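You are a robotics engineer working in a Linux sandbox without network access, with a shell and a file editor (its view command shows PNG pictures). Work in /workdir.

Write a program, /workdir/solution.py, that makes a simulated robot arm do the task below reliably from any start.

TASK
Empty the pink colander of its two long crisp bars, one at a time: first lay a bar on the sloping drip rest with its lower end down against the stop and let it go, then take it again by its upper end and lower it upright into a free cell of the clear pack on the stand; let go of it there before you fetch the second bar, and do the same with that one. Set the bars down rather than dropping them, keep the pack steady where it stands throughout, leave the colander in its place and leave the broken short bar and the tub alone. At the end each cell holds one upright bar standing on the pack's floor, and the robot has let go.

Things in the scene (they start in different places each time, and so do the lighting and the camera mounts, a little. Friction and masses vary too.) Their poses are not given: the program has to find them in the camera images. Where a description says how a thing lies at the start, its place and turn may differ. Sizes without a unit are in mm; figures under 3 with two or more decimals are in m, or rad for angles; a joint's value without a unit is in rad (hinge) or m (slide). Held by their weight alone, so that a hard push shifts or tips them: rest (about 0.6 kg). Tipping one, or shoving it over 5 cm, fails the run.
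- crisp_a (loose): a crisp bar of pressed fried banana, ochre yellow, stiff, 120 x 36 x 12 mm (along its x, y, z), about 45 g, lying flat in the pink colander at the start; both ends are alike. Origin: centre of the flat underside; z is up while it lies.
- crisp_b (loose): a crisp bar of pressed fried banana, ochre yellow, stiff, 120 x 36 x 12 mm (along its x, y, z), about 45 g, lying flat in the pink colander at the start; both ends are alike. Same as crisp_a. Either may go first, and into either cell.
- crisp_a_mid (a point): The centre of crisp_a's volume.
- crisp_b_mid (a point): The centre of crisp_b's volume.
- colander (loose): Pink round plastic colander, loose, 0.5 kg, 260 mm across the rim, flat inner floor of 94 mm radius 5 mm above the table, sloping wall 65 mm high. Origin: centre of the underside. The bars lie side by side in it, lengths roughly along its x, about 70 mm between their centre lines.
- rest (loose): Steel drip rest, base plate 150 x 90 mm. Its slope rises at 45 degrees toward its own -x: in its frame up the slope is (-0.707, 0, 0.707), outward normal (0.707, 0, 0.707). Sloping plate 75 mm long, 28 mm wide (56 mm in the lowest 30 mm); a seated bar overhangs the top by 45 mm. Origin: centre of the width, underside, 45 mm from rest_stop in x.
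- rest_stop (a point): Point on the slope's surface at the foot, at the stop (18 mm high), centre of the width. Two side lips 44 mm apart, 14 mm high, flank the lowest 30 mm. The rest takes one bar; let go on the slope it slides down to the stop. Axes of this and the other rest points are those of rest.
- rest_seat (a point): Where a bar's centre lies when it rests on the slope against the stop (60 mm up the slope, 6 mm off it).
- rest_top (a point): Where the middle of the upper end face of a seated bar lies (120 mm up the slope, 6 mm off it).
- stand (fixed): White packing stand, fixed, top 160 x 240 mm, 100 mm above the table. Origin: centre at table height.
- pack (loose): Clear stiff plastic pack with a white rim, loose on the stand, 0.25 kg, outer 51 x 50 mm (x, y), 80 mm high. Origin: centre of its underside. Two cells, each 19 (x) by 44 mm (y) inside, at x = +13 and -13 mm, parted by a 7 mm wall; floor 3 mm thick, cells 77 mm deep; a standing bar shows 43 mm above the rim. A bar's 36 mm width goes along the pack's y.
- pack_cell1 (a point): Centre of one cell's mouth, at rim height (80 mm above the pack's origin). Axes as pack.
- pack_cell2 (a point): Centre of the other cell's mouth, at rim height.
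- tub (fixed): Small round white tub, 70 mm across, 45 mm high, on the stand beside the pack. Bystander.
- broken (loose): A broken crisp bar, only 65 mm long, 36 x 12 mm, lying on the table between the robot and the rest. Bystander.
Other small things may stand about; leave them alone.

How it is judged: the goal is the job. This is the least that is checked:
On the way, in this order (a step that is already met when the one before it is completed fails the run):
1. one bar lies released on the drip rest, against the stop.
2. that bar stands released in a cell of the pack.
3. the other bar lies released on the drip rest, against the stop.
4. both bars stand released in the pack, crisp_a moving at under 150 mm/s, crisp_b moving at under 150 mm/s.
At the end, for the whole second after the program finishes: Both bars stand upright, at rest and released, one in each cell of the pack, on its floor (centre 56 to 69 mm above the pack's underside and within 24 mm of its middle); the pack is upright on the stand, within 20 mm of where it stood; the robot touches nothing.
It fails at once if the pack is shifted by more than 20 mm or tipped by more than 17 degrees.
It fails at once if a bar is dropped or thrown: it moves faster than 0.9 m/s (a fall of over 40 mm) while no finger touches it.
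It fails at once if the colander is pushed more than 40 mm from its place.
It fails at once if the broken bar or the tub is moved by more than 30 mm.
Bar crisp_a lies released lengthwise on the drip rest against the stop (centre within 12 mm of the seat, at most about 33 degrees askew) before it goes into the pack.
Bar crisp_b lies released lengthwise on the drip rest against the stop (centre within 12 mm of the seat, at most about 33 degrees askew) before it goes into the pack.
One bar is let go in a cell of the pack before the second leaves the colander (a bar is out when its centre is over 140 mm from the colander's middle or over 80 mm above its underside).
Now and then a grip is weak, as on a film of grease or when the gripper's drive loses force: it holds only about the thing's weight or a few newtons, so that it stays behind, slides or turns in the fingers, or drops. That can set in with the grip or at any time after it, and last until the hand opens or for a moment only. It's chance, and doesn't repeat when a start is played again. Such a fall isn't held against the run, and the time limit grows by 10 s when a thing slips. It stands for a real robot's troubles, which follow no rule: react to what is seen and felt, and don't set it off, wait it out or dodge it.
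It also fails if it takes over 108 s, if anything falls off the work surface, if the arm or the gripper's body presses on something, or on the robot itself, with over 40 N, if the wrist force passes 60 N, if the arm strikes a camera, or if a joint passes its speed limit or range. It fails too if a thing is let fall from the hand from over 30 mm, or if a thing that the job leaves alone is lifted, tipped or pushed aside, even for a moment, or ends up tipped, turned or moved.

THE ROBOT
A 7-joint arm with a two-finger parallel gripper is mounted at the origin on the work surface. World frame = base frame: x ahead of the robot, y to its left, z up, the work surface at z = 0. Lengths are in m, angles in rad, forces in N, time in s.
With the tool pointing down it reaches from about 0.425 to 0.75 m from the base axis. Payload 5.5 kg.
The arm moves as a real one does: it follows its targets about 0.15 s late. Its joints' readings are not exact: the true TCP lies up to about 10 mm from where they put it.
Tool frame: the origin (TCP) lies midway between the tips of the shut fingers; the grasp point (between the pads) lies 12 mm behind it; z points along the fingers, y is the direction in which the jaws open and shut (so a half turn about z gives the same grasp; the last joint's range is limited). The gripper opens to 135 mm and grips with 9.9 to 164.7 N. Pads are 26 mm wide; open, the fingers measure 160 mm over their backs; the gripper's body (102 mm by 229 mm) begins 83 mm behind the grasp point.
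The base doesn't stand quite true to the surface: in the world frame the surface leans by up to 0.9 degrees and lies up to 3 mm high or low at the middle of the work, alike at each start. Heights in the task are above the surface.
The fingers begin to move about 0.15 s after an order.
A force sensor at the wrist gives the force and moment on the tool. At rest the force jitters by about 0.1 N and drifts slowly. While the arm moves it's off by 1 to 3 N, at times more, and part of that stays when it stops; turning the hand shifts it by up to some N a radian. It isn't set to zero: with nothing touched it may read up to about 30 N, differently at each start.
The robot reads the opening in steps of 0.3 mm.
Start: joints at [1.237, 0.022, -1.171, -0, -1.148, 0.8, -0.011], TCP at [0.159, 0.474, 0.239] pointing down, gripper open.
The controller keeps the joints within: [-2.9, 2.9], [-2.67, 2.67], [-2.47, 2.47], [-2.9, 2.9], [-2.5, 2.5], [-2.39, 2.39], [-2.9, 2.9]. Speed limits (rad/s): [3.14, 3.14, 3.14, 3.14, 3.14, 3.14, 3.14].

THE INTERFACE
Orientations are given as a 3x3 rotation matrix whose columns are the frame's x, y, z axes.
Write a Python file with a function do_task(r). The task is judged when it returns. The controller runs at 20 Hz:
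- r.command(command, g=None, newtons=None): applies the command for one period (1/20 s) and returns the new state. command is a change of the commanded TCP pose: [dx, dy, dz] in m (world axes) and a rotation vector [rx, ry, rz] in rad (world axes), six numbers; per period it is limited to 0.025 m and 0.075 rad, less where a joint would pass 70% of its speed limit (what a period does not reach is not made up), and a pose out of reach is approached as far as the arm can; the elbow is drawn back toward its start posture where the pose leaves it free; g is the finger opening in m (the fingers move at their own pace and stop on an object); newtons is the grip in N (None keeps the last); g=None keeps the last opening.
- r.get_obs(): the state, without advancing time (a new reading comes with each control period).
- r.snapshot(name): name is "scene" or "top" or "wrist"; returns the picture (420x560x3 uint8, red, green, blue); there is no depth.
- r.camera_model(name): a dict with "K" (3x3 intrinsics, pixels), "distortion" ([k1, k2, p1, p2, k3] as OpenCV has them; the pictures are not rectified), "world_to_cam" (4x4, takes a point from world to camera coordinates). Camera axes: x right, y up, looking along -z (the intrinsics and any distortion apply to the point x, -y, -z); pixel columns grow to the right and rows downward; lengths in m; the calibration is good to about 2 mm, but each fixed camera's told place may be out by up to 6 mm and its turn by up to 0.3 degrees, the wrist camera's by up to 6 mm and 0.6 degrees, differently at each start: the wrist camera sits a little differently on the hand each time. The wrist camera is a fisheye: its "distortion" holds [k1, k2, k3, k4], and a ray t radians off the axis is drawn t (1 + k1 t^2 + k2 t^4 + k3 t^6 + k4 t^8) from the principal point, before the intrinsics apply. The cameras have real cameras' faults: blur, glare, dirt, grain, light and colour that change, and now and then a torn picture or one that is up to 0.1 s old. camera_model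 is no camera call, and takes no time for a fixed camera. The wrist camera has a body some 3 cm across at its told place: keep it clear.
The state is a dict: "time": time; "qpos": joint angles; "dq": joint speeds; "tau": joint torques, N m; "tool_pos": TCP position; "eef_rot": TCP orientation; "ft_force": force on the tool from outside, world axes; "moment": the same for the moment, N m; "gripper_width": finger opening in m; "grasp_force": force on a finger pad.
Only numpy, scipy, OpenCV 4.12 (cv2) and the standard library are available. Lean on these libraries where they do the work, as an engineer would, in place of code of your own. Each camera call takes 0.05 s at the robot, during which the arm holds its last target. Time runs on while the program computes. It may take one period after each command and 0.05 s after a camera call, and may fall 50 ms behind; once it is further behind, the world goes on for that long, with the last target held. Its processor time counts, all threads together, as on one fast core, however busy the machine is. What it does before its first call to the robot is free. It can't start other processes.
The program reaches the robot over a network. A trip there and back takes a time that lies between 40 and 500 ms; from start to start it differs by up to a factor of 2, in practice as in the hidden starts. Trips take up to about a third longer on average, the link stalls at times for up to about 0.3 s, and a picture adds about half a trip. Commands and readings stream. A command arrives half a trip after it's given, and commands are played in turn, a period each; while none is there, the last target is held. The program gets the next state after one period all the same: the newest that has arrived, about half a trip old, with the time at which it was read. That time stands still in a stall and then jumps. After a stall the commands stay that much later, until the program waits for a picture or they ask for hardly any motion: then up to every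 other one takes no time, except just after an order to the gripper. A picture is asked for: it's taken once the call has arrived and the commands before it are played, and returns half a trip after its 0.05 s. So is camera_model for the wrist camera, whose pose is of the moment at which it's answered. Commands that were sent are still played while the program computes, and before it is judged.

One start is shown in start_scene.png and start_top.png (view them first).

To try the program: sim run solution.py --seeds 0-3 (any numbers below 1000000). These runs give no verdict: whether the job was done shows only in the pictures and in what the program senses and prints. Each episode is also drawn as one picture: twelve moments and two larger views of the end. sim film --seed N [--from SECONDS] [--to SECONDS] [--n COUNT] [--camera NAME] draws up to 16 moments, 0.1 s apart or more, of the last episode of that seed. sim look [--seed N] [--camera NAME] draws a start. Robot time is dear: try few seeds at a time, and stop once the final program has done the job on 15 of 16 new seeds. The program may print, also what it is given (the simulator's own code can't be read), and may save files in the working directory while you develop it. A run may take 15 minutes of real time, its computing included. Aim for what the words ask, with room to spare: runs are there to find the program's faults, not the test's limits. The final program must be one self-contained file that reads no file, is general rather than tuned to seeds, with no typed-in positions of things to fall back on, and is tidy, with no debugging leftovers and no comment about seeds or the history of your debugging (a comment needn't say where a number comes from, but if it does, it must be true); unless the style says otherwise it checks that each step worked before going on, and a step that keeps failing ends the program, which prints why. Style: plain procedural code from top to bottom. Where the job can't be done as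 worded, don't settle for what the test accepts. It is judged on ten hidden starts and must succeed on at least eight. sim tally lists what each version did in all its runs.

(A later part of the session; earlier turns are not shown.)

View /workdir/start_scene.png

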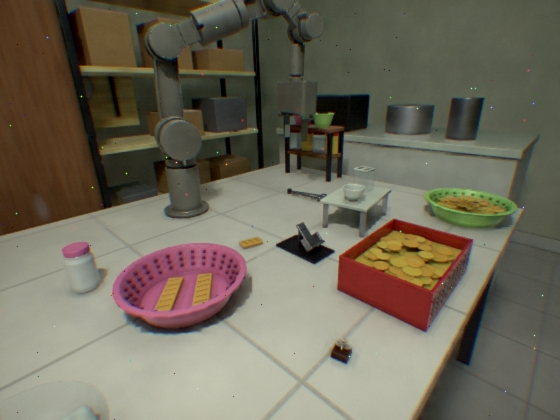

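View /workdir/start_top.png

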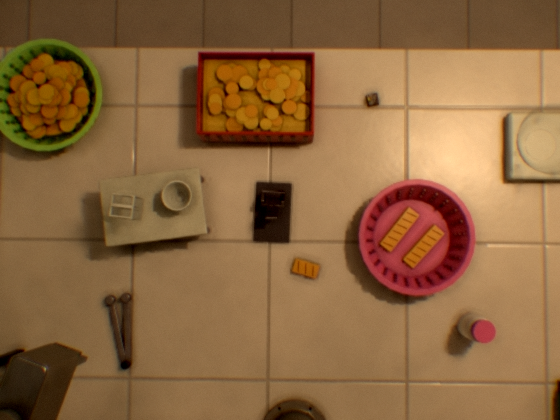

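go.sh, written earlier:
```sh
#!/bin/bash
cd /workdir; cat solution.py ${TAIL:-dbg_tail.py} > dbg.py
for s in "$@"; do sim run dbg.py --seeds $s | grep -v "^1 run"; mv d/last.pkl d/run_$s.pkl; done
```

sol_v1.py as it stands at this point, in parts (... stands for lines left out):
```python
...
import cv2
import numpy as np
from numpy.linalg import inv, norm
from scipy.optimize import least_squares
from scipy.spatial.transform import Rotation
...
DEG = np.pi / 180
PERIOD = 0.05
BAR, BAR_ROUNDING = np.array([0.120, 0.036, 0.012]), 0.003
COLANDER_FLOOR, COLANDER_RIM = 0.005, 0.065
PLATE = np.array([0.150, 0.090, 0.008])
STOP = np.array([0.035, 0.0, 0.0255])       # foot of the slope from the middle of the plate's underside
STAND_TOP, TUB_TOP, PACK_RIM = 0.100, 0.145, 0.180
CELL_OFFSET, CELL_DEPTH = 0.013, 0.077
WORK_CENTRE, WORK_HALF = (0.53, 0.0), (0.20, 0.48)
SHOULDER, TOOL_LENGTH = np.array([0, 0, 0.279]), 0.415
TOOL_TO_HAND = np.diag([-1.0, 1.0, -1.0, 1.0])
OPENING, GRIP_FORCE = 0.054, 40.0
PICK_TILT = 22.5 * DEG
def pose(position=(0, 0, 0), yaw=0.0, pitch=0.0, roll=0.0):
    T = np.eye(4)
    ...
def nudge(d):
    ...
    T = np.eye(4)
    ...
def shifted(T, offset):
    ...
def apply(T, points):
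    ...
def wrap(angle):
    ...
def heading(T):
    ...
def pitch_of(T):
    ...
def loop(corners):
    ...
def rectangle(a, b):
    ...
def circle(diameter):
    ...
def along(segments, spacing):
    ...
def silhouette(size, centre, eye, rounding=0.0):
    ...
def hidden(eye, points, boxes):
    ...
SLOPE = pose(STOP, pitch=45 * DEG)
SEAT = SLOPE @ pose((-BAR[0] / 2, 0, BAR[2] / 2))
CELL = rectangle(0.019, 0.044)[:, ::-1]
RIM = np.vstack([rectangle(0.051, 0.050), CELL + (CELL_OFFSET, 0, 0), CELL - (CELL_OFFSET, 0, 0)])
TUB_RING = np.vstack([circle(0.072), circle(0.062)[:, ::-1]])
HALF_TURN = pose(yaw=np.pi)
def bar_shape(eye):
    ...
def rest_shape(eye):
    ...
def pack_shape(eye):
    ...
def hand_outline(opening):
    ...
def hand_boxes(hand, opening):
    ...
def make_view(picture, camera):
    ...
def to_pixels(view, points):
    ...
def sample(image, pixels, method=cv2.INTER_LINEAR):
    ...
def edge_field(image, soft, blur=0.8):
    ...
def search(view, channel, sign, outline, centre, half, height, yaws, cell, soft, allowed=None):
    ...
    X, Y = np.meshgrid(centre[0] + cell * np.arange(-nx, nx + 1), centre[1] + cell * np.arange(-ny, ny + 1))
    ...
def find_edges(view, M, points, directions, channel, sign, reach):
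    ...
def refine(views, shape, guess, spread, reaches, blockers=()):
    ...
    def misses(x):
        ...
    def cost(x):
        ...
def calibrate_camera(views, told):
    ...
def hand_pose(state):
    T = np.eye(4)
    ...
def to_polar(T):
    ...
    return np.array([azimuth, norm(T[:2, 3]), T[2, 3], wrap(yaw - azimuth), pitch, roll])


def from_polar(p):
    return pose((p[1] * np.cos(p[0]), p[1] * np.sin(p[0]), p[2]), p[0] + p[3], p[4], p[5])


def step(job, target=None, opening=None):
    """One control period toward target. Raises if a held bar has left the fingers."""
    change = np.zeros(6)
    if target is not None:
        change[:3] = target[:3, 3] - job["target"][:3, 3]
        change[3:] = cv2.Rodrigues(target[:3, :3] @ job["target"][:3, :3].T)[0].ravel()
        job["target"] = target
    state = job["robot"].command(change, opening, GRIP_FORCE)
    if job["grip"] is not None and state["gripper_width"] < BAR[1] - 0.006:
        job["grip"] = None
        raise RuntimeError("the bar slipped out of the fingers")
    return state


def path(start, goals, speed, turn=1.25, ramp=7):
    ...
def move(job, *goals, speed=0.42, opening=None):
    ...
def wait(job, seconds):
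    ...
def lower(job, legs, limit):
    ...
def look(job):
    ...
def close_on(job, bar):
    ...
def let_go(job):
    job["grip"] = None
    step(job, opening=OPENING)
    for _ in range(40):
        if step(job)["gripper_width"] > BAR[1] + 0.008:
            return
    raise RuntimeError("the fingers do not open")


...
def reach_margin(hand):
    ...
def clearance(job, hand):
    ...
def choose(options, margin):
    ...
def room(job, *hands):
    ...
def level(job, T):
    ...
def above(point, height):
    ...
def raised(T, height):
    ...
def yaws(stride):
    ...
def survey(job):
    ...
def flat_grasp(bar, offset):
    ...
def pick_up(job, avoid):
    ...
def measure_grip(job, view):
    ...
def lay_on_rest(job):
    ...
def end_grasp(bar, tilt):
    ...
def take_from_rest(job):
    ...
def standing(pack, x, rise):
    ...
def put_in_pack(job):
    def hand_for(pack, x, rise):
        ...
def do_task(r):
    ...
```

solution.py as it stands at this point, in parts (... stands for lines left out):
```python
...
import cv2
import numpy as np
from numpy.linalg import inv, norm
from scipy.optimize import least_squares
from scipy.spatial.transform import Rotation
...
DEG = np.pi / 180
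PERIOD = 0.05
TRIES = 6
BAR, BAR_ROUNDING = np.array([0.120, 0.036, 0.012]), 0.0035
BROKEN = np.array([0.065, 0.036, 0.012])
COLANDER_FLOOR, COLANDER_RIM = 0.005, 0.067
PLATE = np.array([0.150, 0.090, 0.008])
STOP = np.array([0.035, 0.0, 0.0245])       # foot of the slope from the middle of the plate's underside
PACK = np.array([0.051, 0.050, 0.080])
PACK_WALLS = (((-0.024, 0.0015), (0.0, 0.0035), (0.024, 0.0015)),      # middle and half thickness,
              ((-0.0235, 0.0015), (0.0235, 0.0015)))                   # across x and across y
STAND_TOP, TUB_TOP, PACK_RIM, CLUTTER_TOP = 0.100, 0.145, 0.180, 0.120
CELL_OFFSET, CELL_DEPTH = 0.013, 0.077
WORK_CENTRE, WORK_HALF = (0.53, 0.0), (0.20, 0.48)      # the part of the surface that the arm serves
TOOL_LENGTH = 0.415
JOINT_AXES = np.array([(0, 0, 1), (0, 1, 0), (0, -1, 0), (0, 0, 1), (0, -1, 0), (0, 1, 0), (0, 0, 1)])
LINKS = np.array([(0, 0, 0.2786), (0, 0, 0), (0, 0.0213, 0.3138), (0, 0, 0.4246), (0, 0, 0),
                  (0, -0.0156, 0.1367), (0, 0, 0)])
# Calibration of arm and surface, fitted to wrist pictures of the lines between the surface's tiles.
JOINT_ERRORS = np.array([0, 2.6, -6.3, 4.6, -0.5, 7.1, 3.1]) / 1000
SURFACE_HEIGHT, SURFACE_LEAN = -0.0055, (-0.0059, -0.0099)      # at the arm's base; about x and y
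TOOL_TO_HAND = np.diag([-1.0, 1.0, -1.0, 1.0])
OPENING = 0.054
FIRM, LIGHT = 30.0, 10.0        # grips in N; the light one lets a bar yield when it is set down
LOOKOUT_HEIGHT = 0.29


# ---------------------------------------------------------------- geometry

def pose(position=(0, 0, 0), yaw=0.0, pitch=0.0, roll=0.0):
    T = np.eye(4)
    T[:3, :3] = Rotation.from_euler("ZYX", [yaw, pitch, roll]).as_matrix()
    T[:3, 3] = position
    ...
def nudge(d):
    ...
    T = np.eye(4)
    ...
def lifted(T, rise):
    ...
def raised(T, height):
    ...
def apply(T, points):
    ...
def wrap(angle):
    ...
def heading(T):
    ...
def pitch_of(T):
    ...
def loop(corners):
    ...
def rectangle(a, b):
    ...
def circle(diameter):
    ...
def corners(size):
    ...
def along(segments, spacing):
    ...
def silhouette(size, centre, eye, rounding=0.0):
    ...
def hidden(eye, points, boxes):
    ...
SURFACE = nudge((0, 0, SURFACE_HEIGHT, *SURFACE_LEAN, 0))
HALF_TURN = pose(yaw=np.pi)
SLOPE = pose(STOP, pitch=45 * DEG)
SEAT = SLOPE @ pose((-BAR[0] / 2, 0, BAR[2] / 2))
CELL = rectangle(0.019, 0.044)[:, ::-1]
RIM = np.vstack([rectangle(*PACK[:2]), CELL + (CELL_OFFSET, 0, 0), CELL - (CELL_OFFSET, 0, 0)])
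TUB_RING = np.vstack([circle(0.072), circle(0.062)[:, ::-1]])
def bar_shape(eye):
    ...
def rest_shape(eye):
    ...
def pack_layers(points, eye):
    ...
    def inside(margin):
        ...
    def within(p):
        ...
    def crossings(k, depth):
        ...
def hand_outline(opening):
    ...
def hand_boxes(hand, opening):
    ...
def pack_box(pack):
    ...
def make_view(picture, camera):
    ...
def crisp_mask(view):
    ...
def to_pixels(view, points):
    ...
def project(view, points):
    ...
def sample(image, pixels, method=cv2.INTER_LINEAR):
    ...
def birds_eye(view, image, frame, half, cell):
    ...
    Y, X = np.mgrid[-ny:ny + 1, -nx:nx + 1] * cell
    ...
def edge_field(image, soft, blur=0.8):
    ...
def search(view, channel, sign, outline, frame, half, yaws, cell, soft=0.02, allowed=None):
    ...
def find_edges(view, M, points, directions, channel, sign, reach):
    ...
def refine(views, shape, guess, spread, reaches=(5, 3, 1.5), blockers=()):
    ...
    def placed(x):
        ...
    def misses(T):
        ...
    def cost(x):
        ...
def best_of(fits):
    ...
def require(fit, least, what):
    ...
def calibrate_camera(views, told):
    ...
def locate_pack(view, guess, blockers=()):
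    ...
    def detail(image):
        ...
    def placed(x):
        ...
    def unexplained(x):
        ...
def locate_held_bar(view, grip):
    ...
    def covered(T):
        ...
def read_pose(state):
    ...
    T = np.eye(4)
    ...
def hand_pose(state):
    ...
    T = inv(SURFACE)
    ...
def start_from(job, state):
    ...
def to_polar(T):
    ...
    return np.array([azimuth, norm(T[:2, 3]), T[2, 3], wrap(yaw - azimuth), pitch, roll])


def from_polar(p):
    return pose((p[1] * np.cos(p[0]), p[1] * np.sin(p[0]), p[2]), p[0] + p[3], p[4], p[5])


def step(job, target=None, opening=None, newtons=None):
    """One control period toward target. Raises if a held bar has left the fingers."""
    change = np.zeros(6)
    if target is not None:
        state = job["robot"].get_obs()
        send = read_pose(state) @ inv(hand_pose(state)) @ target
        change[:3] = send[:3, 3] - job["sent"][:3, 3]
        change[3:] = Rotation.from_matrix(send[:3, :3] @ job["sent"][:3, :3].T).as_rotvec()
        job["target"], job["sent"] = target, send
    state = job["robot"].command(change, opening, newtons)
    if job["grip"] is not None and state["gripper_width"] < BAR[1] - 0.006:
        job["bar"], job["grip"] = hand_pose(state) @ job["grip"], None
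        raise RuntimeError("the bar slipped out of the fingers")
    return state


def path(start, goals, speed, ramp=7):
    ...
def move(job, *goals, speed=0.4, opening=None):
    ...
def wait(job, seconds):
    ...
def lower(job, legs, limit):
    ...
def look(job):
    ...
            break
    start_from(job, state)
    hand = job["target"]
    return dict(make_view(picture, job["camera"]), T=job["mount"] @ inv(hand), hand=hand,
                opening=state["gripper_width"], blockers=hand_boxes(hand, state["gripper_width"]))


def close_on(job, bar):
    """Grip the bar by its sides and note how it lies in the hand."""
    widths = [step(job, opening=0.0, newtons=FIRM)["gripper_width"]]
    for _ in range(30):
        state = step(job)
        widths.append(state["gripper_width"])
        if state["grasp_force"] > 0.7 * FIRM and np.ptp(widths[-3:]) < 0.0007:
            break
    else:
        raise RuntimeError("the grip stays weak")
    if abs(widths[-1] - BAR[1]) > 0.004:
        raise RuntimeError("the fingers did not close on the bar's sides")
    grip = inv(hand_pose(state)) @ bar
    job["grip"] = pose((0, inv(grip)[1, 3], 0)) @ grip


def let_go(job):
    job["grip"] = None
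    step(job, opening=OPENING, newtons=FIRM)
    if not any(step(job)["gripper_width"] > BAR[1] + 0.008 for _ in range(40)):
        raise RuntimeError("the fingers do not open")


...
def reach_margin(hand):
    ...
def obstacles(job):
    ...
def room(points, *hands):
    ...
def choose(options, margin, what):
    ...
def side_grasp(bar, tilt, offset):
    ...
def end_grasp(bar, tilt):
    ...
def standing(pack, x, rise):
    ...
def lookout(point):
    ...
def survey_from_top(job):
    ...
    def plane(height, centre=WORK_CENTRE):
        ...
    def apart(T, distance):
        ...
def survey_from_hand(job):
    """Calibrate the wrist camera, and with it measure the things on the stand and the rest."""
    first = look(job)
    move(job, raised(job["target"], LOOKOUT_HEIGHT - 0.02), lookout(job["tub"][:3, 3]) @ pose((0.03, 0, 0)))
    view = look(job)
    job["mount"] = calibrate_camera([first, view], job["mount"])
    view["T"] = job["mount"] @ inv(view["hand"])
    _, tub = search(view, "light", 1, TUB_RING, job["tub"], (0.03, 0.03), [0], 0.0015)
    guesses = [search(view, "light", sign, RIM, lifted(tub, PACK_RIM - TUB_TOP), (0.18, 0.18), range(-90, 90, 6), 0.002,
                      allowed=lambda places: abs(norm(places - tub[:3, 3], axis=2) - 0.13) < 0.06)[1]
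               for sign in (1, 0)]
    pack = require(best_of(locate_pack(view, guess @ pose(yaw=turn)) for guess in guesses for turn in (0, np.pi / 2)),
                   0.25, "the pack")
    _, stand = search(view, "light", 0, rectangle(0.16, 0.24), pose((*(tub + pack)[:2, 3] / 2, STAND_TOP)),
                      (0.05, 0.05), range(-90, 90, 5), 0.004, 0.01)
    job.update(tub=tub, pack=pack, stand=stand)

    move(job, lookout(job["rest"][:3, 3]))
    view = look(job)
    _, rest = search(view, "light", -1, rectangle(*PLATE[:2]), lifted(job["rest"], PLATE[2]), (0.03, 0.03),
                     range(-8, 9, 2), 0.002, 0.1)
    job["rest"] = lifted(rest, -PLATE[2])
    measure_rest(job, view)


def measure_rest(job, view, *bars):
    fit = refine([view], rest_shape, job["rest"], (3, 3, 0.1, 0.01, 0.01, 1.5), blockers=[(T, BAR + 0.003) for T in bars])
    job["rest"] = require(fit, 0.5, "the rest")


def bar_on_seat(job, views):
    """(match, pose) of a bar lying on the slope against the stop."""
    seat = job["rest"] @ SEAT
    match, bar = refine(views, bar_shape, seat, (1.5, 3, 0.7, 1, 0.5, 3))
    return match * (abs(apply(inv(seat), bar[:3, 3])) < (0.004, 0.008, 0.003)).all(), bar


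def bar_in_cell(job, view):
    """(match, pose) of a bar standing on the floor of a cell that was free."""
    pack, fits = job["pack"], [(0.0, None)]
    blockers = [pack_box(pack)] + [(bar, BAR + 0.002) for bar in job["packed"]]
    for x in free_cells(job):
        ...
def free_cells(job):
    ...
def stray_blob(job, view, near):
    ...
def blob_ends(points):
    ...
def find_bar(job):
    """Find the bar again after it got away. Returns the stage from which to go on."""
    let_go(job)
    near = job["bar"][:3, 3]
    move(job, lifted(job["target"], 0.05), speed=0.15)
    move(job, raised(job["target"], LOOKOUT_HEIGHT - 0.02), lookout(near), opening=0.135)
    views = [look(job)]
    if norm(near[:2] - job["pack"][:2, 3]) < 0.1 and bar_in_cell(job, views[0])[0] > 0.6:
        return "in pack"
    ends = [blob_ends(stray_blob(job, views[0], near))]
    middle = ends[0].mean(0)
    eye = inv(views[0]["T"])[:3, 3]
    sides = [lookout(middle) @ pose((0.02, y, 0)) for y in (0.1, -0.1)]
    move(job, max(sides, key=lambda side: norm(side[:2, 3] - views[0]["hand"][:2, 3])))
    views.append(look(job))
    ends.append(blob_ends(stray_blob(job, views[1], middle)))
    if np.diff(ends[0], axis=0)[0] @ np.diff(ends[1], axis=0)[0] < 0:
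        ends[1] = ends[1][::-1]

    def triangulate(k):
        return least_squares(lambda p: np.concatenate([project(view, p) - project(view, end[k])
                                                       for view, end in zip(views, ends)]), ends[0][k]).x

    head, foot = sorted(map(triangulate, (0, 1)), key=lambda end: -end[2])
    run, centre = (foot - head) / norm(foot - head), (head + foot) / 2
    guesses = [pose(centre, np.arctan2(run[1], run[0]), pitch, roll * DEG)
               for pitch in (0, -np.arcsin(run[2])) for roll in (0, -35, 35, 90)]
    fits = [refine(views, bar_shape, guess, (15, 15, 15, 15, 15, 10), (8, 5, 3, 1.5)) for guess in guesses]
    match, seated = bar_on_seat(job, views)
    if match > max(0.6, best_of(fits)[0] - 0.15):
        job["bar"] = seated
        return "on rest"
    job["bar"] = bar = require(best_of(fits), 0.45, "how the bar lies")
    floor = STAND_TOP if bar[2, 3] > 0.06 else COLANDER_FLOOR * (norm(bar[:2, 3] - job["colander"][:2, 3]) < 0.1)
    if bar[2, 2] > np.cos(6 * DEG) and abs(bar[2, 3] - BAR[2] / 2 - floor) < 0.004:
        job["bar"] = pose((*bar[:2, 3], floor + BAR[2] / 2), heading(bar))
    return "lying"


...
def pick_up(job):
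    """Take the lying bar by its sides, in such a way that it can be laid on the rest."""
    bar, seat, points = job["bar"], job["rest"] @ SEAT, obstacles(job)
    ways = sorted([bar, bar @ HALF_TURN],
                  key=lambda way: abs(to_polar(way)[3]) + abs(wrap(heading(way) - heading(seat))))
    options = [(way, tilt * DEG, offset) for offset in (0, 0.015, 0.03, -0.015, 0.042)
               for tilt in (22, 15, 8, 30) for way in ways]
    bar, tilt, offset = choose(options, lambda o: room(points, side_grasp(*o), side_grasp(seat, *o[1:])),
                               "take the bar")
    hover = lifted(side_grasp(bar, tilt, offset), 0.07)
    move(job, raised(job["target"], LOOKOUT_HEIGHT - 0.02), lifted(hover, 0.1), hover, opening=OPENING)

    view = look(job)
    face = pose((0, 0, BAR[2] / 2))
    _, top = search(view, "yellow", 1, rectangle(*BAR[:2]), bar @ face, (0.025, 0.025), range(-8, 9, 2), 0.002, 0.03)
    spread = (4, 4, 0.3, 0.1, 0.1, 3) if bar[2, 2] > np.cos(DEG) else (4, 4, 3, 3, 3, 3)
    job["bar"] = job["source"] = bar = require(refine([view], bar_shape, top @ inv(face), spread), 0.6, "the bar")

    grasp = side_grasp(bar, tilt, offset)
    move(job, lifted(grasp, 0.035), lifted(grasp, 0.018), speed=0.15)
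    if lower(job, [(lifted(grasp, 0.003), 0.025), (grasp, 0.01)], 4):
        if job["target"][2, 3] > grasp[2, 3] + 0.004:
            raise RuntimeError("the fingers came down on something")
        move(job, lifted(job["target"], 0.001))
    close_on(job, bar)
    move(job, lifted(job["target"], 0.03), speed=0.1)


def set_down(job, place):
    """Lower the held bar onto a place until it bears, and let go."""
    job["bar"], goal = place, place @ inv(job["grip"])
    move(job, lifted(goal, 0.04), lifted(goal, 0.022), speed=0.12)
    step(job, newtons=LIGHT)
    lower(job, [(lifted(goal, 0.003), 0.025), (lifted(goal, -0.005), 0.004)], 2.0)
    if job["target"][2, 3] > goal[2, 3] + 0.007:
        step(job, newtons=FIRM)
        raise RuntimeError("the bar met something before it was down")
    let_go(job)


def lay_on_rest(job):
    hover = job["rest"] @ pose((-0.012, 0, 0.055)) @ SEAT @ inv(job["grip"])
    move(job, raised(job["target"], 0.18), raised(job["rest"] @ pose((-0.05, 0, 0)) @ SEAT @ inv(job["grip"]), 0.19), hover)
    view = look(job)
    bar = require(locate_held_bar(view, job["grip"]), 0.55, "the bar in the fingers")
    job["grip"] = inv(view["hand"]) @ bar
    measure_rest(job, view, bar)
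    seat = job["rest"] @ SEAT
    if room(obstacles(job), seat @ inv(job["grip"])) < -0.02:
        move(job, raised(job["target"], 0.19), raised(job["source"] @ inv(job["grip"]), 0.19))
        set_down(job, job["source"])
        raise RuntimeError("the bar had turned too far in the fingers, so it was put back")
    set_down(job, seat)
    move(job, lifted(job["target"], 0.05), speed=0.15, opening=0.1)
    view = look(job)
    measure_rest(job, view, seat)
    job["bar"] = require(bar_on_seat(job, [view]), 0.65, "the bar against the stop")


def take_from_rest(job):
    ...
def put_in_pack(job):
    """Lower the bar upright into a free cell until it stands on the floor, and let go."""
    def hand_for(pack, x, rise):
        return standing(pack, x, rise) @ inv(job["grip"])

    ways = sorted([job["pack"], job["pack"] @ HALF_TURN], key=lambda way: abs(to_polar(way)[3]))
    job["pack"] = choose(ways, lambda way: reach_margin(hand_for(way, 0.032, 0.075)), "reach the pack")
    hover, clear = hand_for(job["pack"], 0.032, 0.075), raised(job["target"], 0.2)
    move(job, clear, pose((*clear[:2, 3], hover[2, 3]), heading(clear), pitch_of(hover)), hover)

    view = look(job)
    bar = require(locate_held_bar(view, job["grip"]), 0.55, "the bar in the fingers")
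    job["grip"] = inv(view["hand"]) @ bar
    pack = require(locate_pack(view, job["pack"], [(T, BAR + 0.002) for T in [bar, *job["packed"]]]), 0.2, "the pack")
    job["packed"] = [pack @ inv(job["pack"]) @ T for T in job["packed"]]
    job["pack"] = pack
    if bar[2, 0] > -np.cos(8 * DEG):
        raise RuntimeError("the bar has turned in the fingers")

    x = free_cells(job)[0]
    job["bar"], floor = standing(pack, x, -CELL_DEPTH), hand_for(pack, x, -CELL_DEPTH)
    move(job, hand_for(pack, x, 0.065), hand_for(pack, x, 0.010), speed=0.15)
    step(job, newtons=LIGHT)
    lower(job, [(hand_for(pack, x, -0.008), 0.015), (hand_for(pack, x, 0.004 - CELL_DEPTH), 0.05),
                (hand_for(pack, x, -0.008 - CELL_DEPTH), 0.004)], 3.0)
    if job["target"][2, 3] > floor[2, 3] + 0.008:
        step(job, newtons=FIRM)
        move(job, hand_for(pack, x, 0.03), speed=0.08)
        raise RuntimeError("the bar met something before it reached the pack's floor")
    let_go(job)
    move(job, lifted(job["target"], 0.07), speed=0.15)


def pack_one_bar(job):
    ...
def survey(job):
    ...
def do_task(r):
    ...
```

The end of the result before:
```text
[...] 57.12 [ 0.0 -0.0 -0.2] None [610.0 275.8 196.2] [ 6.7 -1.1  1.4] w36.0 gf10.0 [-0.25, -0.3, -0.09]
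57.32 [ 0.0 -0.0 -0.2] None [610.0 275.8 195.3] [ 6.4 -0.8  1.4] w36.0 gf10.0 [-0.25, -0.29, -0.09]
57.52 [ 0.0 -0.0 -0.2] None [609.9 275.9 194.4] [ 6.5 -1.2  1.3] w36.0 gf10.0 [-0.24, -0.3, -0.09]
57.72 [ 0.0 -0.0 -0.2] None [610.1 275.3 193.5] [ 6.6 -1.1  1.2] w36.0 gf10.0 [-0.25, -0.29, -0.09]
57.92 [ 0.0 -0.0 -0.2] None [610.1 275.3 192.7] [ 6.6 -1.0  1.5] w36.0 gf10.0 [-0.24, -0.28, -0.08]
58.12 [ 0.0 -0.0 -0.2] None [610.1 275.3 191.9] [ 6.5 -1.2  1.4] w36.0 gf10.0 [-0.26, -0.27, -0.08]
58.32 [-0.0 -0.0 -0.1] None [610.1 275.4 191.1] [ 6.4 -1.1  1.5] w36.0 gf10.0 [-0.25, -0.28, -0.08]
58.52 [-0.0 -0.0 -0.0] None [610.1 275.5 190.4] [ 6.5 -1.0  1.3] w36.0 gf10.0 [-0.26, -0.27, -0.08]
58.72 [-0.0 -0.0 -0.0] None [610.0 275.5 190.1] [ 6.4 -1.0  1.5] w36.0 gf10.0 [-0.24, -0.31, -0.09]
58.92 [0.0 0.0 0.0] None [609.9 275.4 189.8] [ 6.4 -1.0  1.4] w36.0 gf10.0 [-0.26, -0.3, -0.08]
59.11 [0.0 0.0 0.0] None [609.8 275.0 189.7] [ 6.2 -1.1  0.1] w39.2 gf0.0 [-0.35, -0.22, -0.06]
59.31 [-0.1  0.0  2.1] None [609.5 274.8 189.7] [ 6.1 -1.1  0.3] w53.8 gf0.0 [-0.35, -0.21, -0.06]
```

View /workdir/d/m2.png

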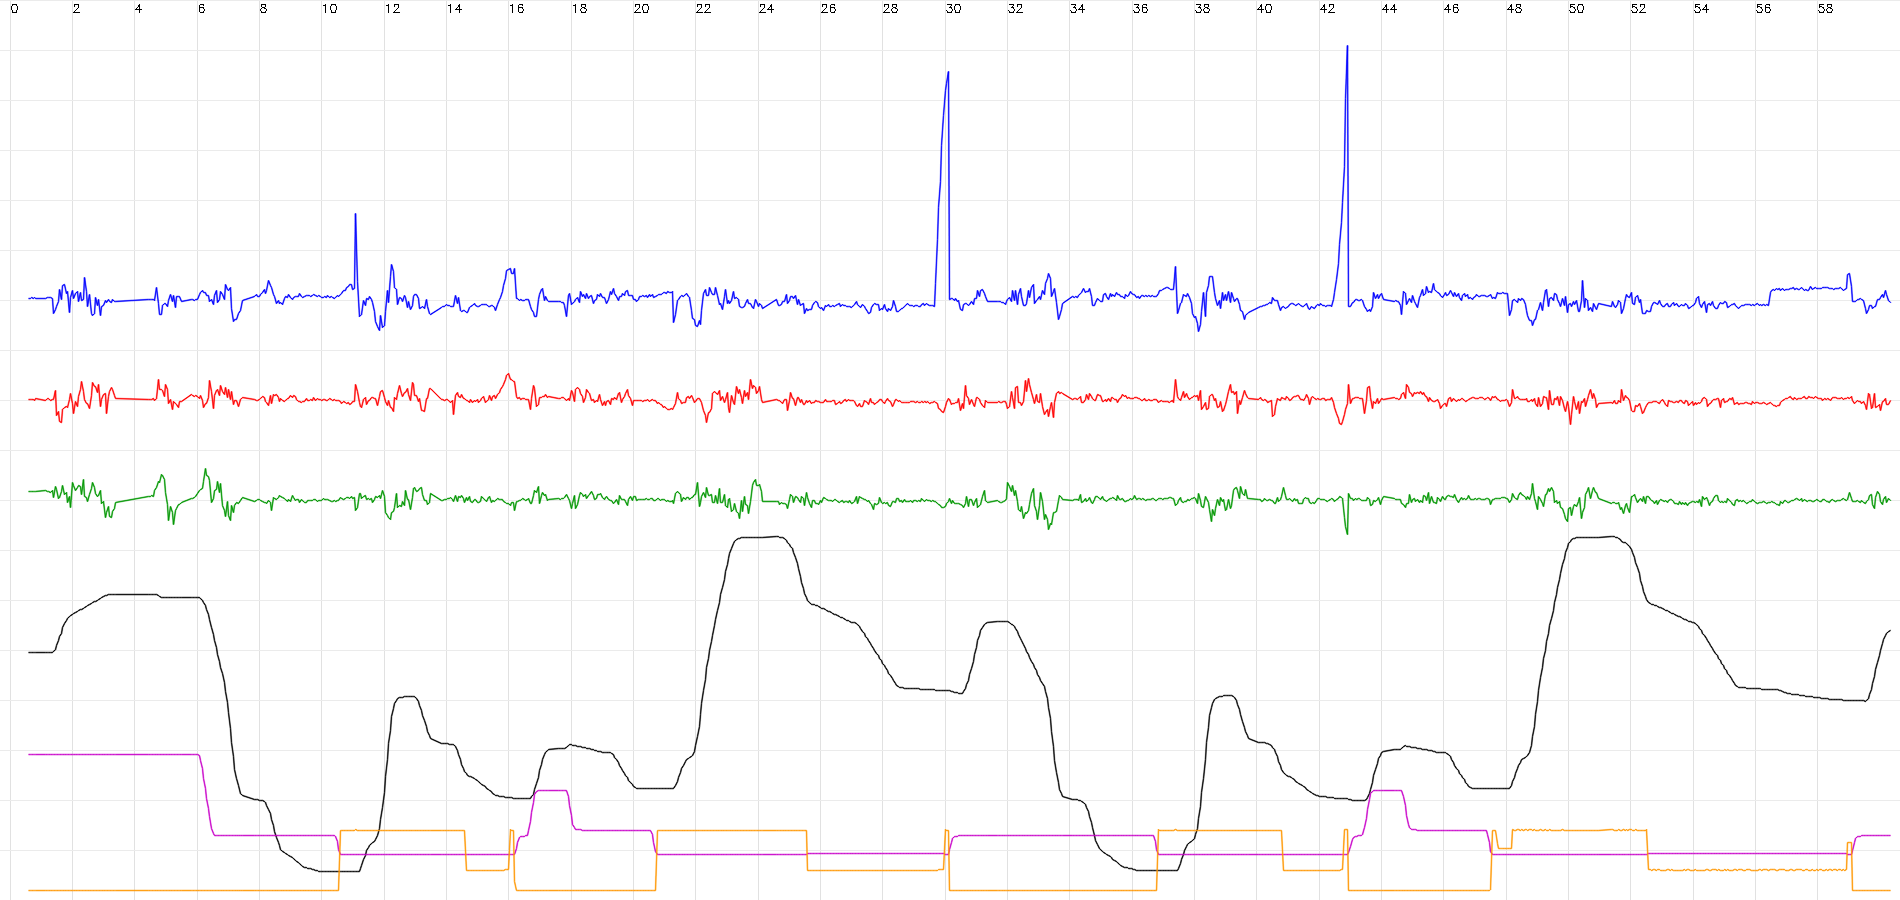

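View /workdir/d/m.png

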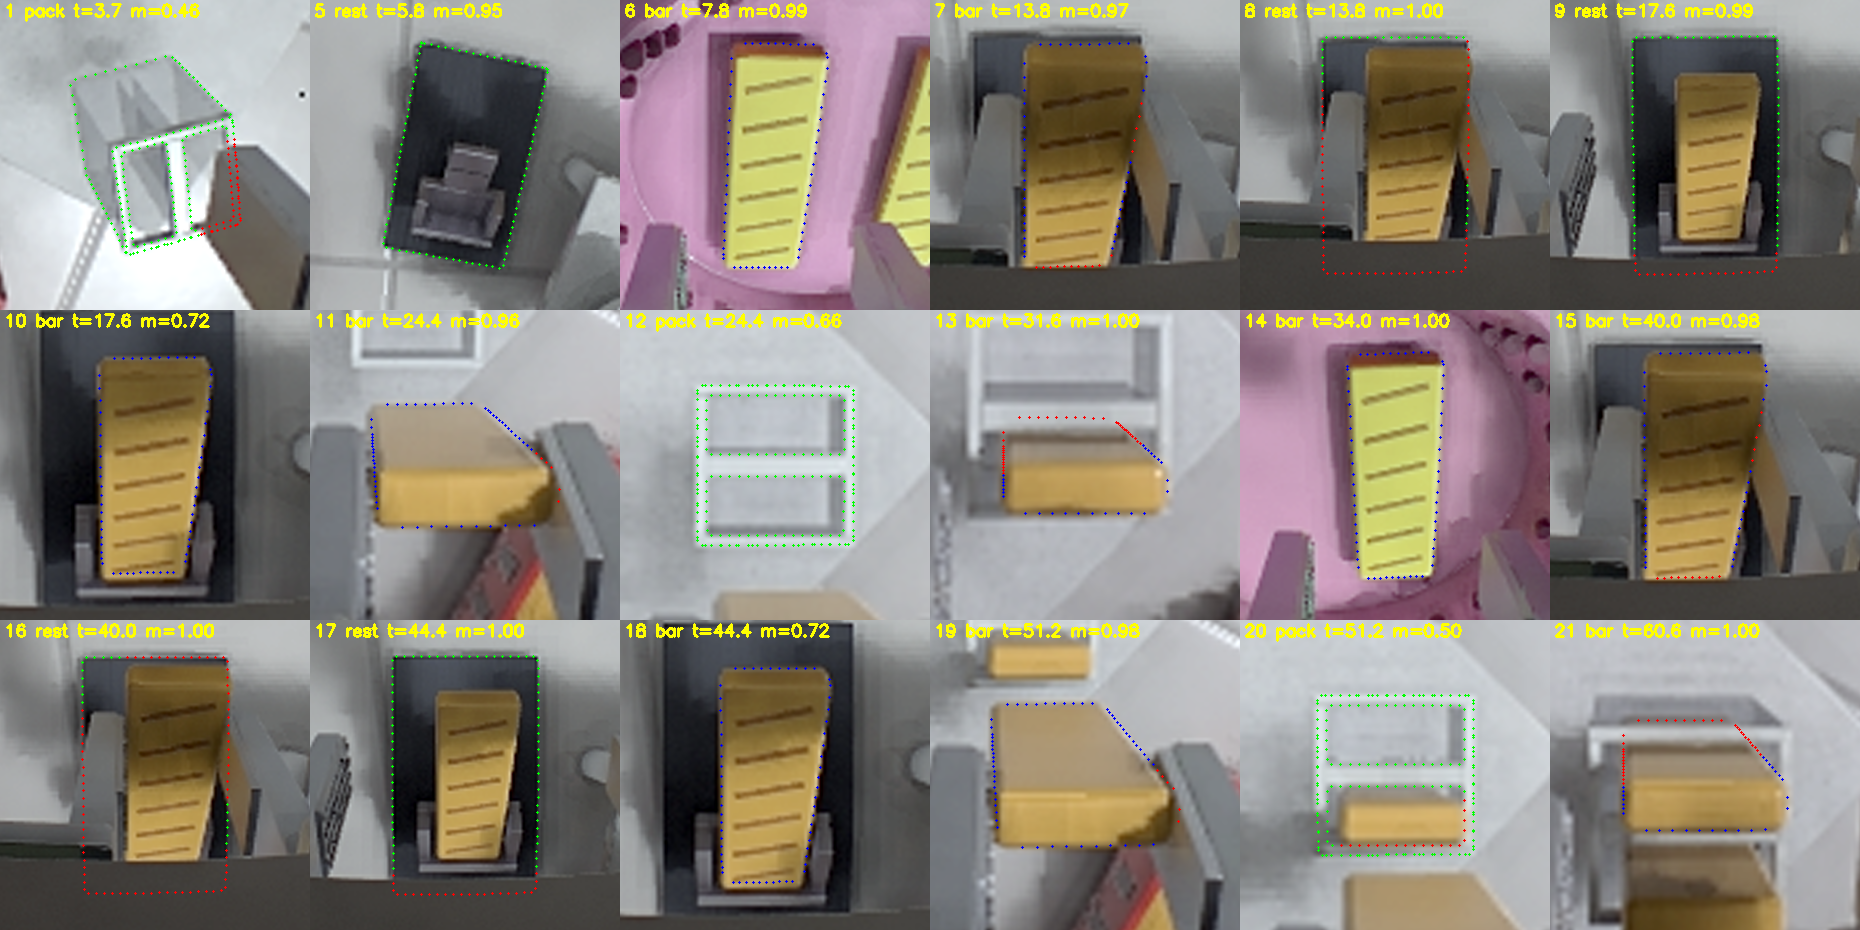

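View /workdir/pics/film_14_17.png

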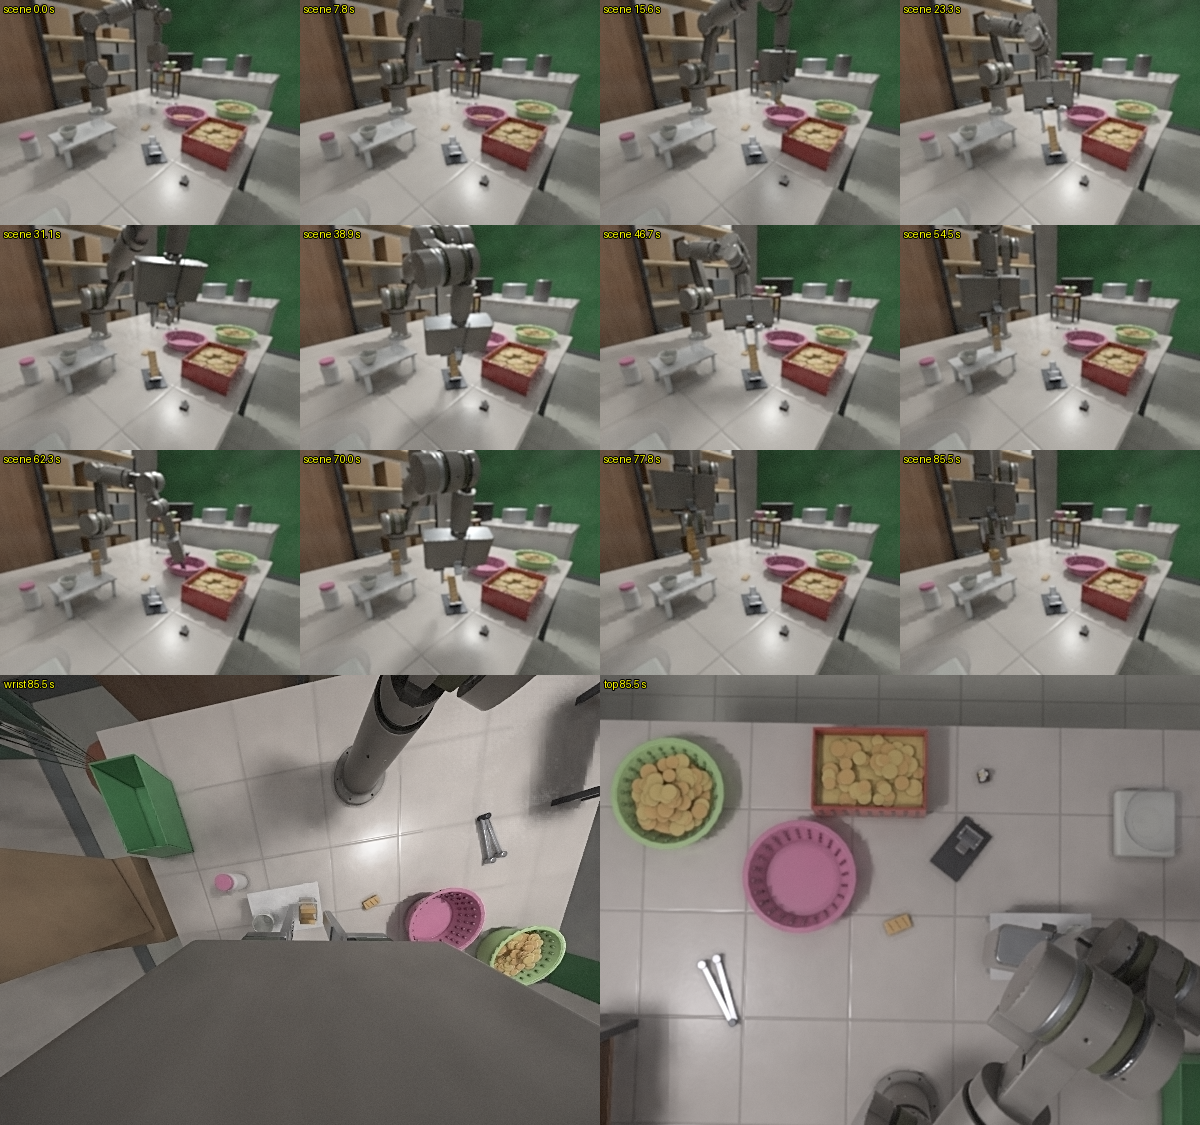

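```bash
cd /workdir; cat > ed.py <<'E'
import re
s=open('solution.py').read()
def rep(a,b,n=1):
    global s
    assert s.count(a)>=1,a
    assert n!=1 or s.count(a)==1,a
    s=s.replace(a,b)
def func(name,new):
    global s
    i=s.index('def %s('%name);m=re.compile(r'^\S',re.M).search(s,s.index('\n',i));j=m.start() if m else len(s)
    s=s[:i]+(new.strip('\n')+'\n\n\n' if new else '')+s[j:]
def save(): open('solution.py','w').write(s.rstrip('\n')+'\n')
E
python3 - <<'E'
from ed import *
rep("FIRM, LIGHT = 30.0, 10.0        # grips in N; the light one lets a bar yield when it is set down","GRIP_FORCE = 15.0       # N; moderate, so that a bar that meets something yields in the fingers")
rep("def step(job, target=None, opening=None, newtons=None):","def step(job, target=None, opening=None):")
rep("command(change, opening, newtons)","command(change, opening, GRIP_FORCE)")
func('close_on','''
def grip_is_firm(state):
    return state["grasp_force"] > 0.6 * GRIP_FORCE


def grip_and_lift(job, bar):
    """Close on the bar's sides and lift it a little. If the grip feels weak, put it back and grip afresh."""
    grasp = job["target"]
    for _ in range(2):
        widths = [step(job, opening=0.0)["gripper_width"]]
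        for _ in range(25):
            state = step(job)
            widths.append(state["gripper_width"])
            if grip_is_firm(state) and np.ptp(widths[-4:]) < 0.0007:
                break
        if abs(widths[-1] - BAR[1]) > 0.004:
            raise RuntimeError("the fingers did not close on the bar's sides")
        if grip_is_firm(state):
            grip = inv(hand_pose(state)) @ bar
            job["grip"] = pose((0, inv(grip)[1, 3], 0)) @ grip
            move(job, lifted(grasp, 0.015), speed=0.06)
            if grip_is_firm(wait(job, 0.25)):
                return
            move(job, lifted(grasp, 0.001), speed=0.04)
        let_go(job)
    raise RuntimeError("the grip stays weak")
''')
rep("step(job, opening=OPENING, newtons=FIRM)","step(job, opening=OPENING)")
rep('''    close_on(job, bar)
    move(job, lifted(job["target"], 0.03), speed=0.1)
''','''    grip_and_lift(job, bar)
''',2)
rep("    step(job, newtons=LIGHT)\n","",2)
rep("        step(job, newtons=FIRM)\n","",2)
rep('''    pack = require(best_of(locate_pack(view, guess @ pose(yaw=turn)) for guess in guesses for turn in (0, np.pi / 2)),
                   0.25, "the pack")
    _, stand = search(view, "light", 0, rectangle(0.16, 0.24), pose((*(tub + pack)[:2, 3] / 2, STAND_TOP)),
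                      (0.05, 0.05), range(-90, 90, 5), 0.004, 0.01)
    job.update(tub=tub, pack=pack, stand=stand)
''','''    _, pack = best_of(locate_pack(view, guess) for guess in guesses)
    _, stand = search(view, "light", 0, rectangle(0.16, 0.24), pose((*(tub + pack)[:2, 3] / 2, STAND_TOP)),
                      (0.05, 0.05), range(-90, 90, 5), 0.004, 0.01)

    move(job, lookout(pack[:3, 3]))
    view = look(job)
    guesses = [pack, pack @ pose(yaw=np.pi / 2),
               search(view, "light", 1, RIM, pack, (0.12, 0.12), range(-90, 90, 6), 0.002)[1]]
    pack = require(best_of(locate_pack(view, guess) for guess in guesses), 0.3, "the pack")
    job.update(tub=tub, pack=pack, stand=stand)
''')
rep('''lookout(job["tub"][:3, 3]) @ pose((0.03, 0, 0)))''','''lookout(job["tub"][:3, 3] * 1.15))''')
func('bar_on_seat','''
def bar_on_seat(job, views):
    """(match, pose) of a bar lying against the stop. Its foot is left out, as the steel mirrors it."""
    seat, foot = job["rest"] @ SEAT, (job["rest"] @ SLOPE @ pose((0, 0, 0.007)), (0.016, 0.06, 0.022))
    match, bar = refine(views, bar_shape, seat, (1.5, 3, 0.7, 1, 0.5, 3), blockers=[foot])
    return match * (abs(apply(inv(seat), bar[:3, 3])) < (0.004, 0.008, 0.003)).all(), bar
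''')
rep('''        return "in pack"
''','''        return "in pack"
    match, seated = bar_on_seat(job, views)
    if match > 0.8:
        job["bar"] = seated
        return "on rest"
''')
rep('''    match, seated = bar_on_seat(job, views)
    if match > max(0.6, best_of(fits)[0] - 0.15):
        job["bar"] = seated
        return "on rest"
''','')
rep('''move(job, raised(job["target"], 0.18), raised(job["rest"] @ pose((-0.05, 0, 0)) @ SEAT @ inv(job["grip"]), 0.19), hover)''',
'''over = job["rest"] @ pose((-0.05, 0, 0)) @ SEAT @ inv(job["grip"])
    move(job, raised(job["target"], 0.18), raised(over, 0.19), hover, speed=CARRY_SPEED)''')
rep('''heading(clear), pitch_of(hover)), hover)''','''heading(clear), pitch_of(hover)), hover, speed=CARRY_SPEED)''')
rep("LOOKOUT_HEIGHT = 0.29\n","LOOKOUT_HEIGHT = 0.29\nCARRY_SPEED = 0.3\n")
save()
E
./go.sh 1 9 11 19
```

```text
seed 1: ran (69.86 s, 1.18 s of it while the program computed)
  peaks (forces smoothed over 0.04 s; joint_speed as a share of its limit): {'wrist_N': 29.72, 'joint_speed': 0.54}
  printed:
      0.5 survey_from_top colander 0.92 rest 0.93 tub 0.44 two bars 0.93 two bars 0.92
      7.6 survey_from_hand fingers 0.89 pack 0.57 rest 0.99 rest [613.1 -68.7] -1 pack [529.4 393.7]
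     13.4 pick_up [room 14 tilt 22 off 0] bar 1.00
     22.1 lay_on_rest d[ 0.6  0.4  0.4 -0.1  0.  -0.1] held 0.96 rest 1.00 <free -5.0> rest 1.00 seat[-0.7 -0.1 -0.2  0.1] rest[614.  -68.7] bar agai 1.00
     29.1 take_from_rest [room 21 tilt 38]
     38.8 put_in_pack [room 14] d[ 0.1  0.1  0.5  0.1 -2.  -0.5] held 0.94 pack 0.64 <touch +0.3> pack [529.3 393.7]
     46.8 pick_up bar stan 0.96 [room 14 tilt 22 off 0] bar 1.00
     53.4 lay_on_rest d[ 0.5  0.5  0.  -0.1  0.  -0. ] held 0.99 rest 1.00 <touch +0.7> rest 1.00 seat[ 0.3  0.2  0.  -0. ] rest[613.6 -68.9] bar agai 1.00
     57.9 take_from_rest [room 21 tilt 38]
     67.9 put_in_pack [room 15] d[ 0.   0.1  1.4  0.  -0.3 -0.5] held 0.86 pack 0.45 <touch -0.2> pack [528.1 393.2]
     68.5 both bars stand in the pack
     68.5 bar stan 1.00
seed 1 drawn, picture: /workdir/pics/film_15_1.png
seed 9: ran (65.73 s, 1.32 s of it while the program computed)
  peaks (forces smoothed over 0.04 s; joint_speed as a share of its limit): {'wrist_N': 20.28, 'joint_speed': 0.52}
  printed:
      0.5 survey_from_top colander 0.84 rest 0.90 tub 0.63 two bars 0.90 two bars 0.89
      7.4 survey_from_hand fingers 0.94 pack 0.50 rest 1.00 rest [474.1 100.7] 2 pack [451.5 396.5]
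     13.6 pick_up [room 15 tilt 22 off 0] bar 1.00
     20.6 lay_on_rest d[ 0.3  0.4 -0.1  0.1 -0.1  0.1] held 0.94 rest 0.92 <touch +1.0> rest 1.00 seat[ 0.3  0.1 -0.1  0. ] rest[475.7 100.6] bar agai 1.00
     24.9 take_from_rest [room 28 tilt 30]
     35.1 put_in_pack [room -9] d[ 0.  -0.   1.   0.1 -0.3 -1. ] held 0.91 pack 0.69 <touch -0.4> pack [452.8 394.3]
     42.8 pick_up bar stan 1.00 [room 14 tilt 22 off 0] bar 1.00
     49.8 lay_on_rest d[ 0.2  0.7 -0.2  0.1 -0.1  0.5] held 0.96 rest 0.96 <touch +0.6> rest 1.00 seat[ 0.  -2.9 -0.1  0.2] rest[477.6 100.5] bar agai 1.00
     54.1 take_from_rest [room 27 tilt 30]
     63.6 put_in_pack [room -9] d[ 0.  -0.   1.1  0.1 -0.4 -1. ] held 0.94 pack 0.43 <touch -0.2> pack [453.8 394.9]
     64.3 both bars stand in the pack
     64.3 bar stan 0.93
seed 9 drawn, picture: /workdir/pics/film_16_9.png
seed 11: ran (68.58 s, 1.21 s of it while the program computed)
  peaks (forces smoothed over 0.04 s; joint_speed as a share of its limit): {'wrist_N': 20.26, 'joint_speed': 0.49}
  printed:
      0.5 survey_from_top colander 0.78 rest 0.87 tub 0.49 two bars 0.90 two bars 0.89
      9.5 survey_from_hand fingers 0.97 pack 0.48 rest 1.00 rest [ 548.9 -119.5] -20 pack [ 342.6 -302.6]
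     15.8 pick_up [room 14 tilt 22 off 0] bar 1.00
     22.8 lay_on_rest d[0.6 0.1 0.3 0.1 0.1 0.3] held 1.00 rest 1.00 <touch +1.5> rest 1.00 seat[0.3 0.8 0.  0.2] rest[ 551.2 -120. ] bar agai 1.00
     27.2 take_from_rest [room 21 tilt 38]
     36.9 put_in_pack [room 75] d[ 0.  -0.5  1.  -0.  -0.4 -0.9] held 0.91 pack 0.54 <touch -0.5> pack [ 342.5 -303.9]
     44.8 pick_up bar stan 0.96 [room 14 tilt 22 off 0] bar 1.00
     52.2 lay_on_rest d[ 0.5  0.1  0.2 -0.  -0.2  0.3] held 1.00 rest 1.00 <touch +0.1> rest 1.00 seat[0.4 0.9 0.  0.1] rest[ 553.  -121.1] bar agai 1.00
     56.7 take_from_rest [room 21 tilt 38]
     66.6 put_in_pack [room 75] d[ 0.   0.1  1.1  0.  -0.4 -0.3] held 0.89 pack 0.45 <touch -0.5> pack [ 342.5 -303.3]
     67.2 both bars stand in the pack
     67.2 bar stan 1.00
seed 11 drawn, picture: /workdir/pics/film_17_11.png
seed 19: ran (67.68 s, 1.2 s of it while the program computed)
  peaks (forces smoothed over 0.04 s; joint_speed as a share of its limit): {'wrist_N': 21.97, 'joint_speed': 0.43}
  printed:
      0.6 survey_from_top colander 0.94 rest 0.94 tub 0.76 two bars 0.93 two bars 0.93
      7.7 survey_from_hand fingers 0.90 pack 0.59 rest 1.00 rest [493.   30.2] -22 pack [470.1 377.6]
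     14.3 pick_up [room 14 tilt 22 off 0] bar 1.00
     21.6 lay_on_rest d[ 0.5  0.1  0.4 -0.1 -0.1 -0.2] held 0.95 rest 1.00 <touch +1.9> rest 1.00 seat[ 0.6 -1.1 -0.   0. ] rest[495.1  29.9] bar agai 1.00
     26.1 take_from_rest [room 19 tilt 38]
     35.7 put_in_pack [room 44] d[ 0.3  0.1  1.6  0.  -0.2 -0.2] held 1.00 pack 0.65 <touch -0.6> pack [471.1 377.5]
     44.0 pick_up bar stan 1.00 [room 14 tilt 22 off 0] bar 0.88
     51.1 lay_on_rest d[ 0.7  0.1  0.4  0.   0.2 -0.1] held 0.96 rest 1.00 <touch +1.8> rest 1.00 seat[ 0.3 -0.5 -0.1  0.1] rest[495.8  29.6] bar agai 1.00
     55.6 take_from_rest [room 19 tilt 38]
     65.6 put_in_pack [room 44] d[ 0.2  0.3  1.3 -0.  -0.3  0.1] held 0.93 pack 0.59 <touch -0.2> pack [471.  377.3]
     66.2 both bars stand in the pack
     66.2 bar stan 1.00
seed 19 drawn, picture: /workdir/pics/film_18_19.png
```

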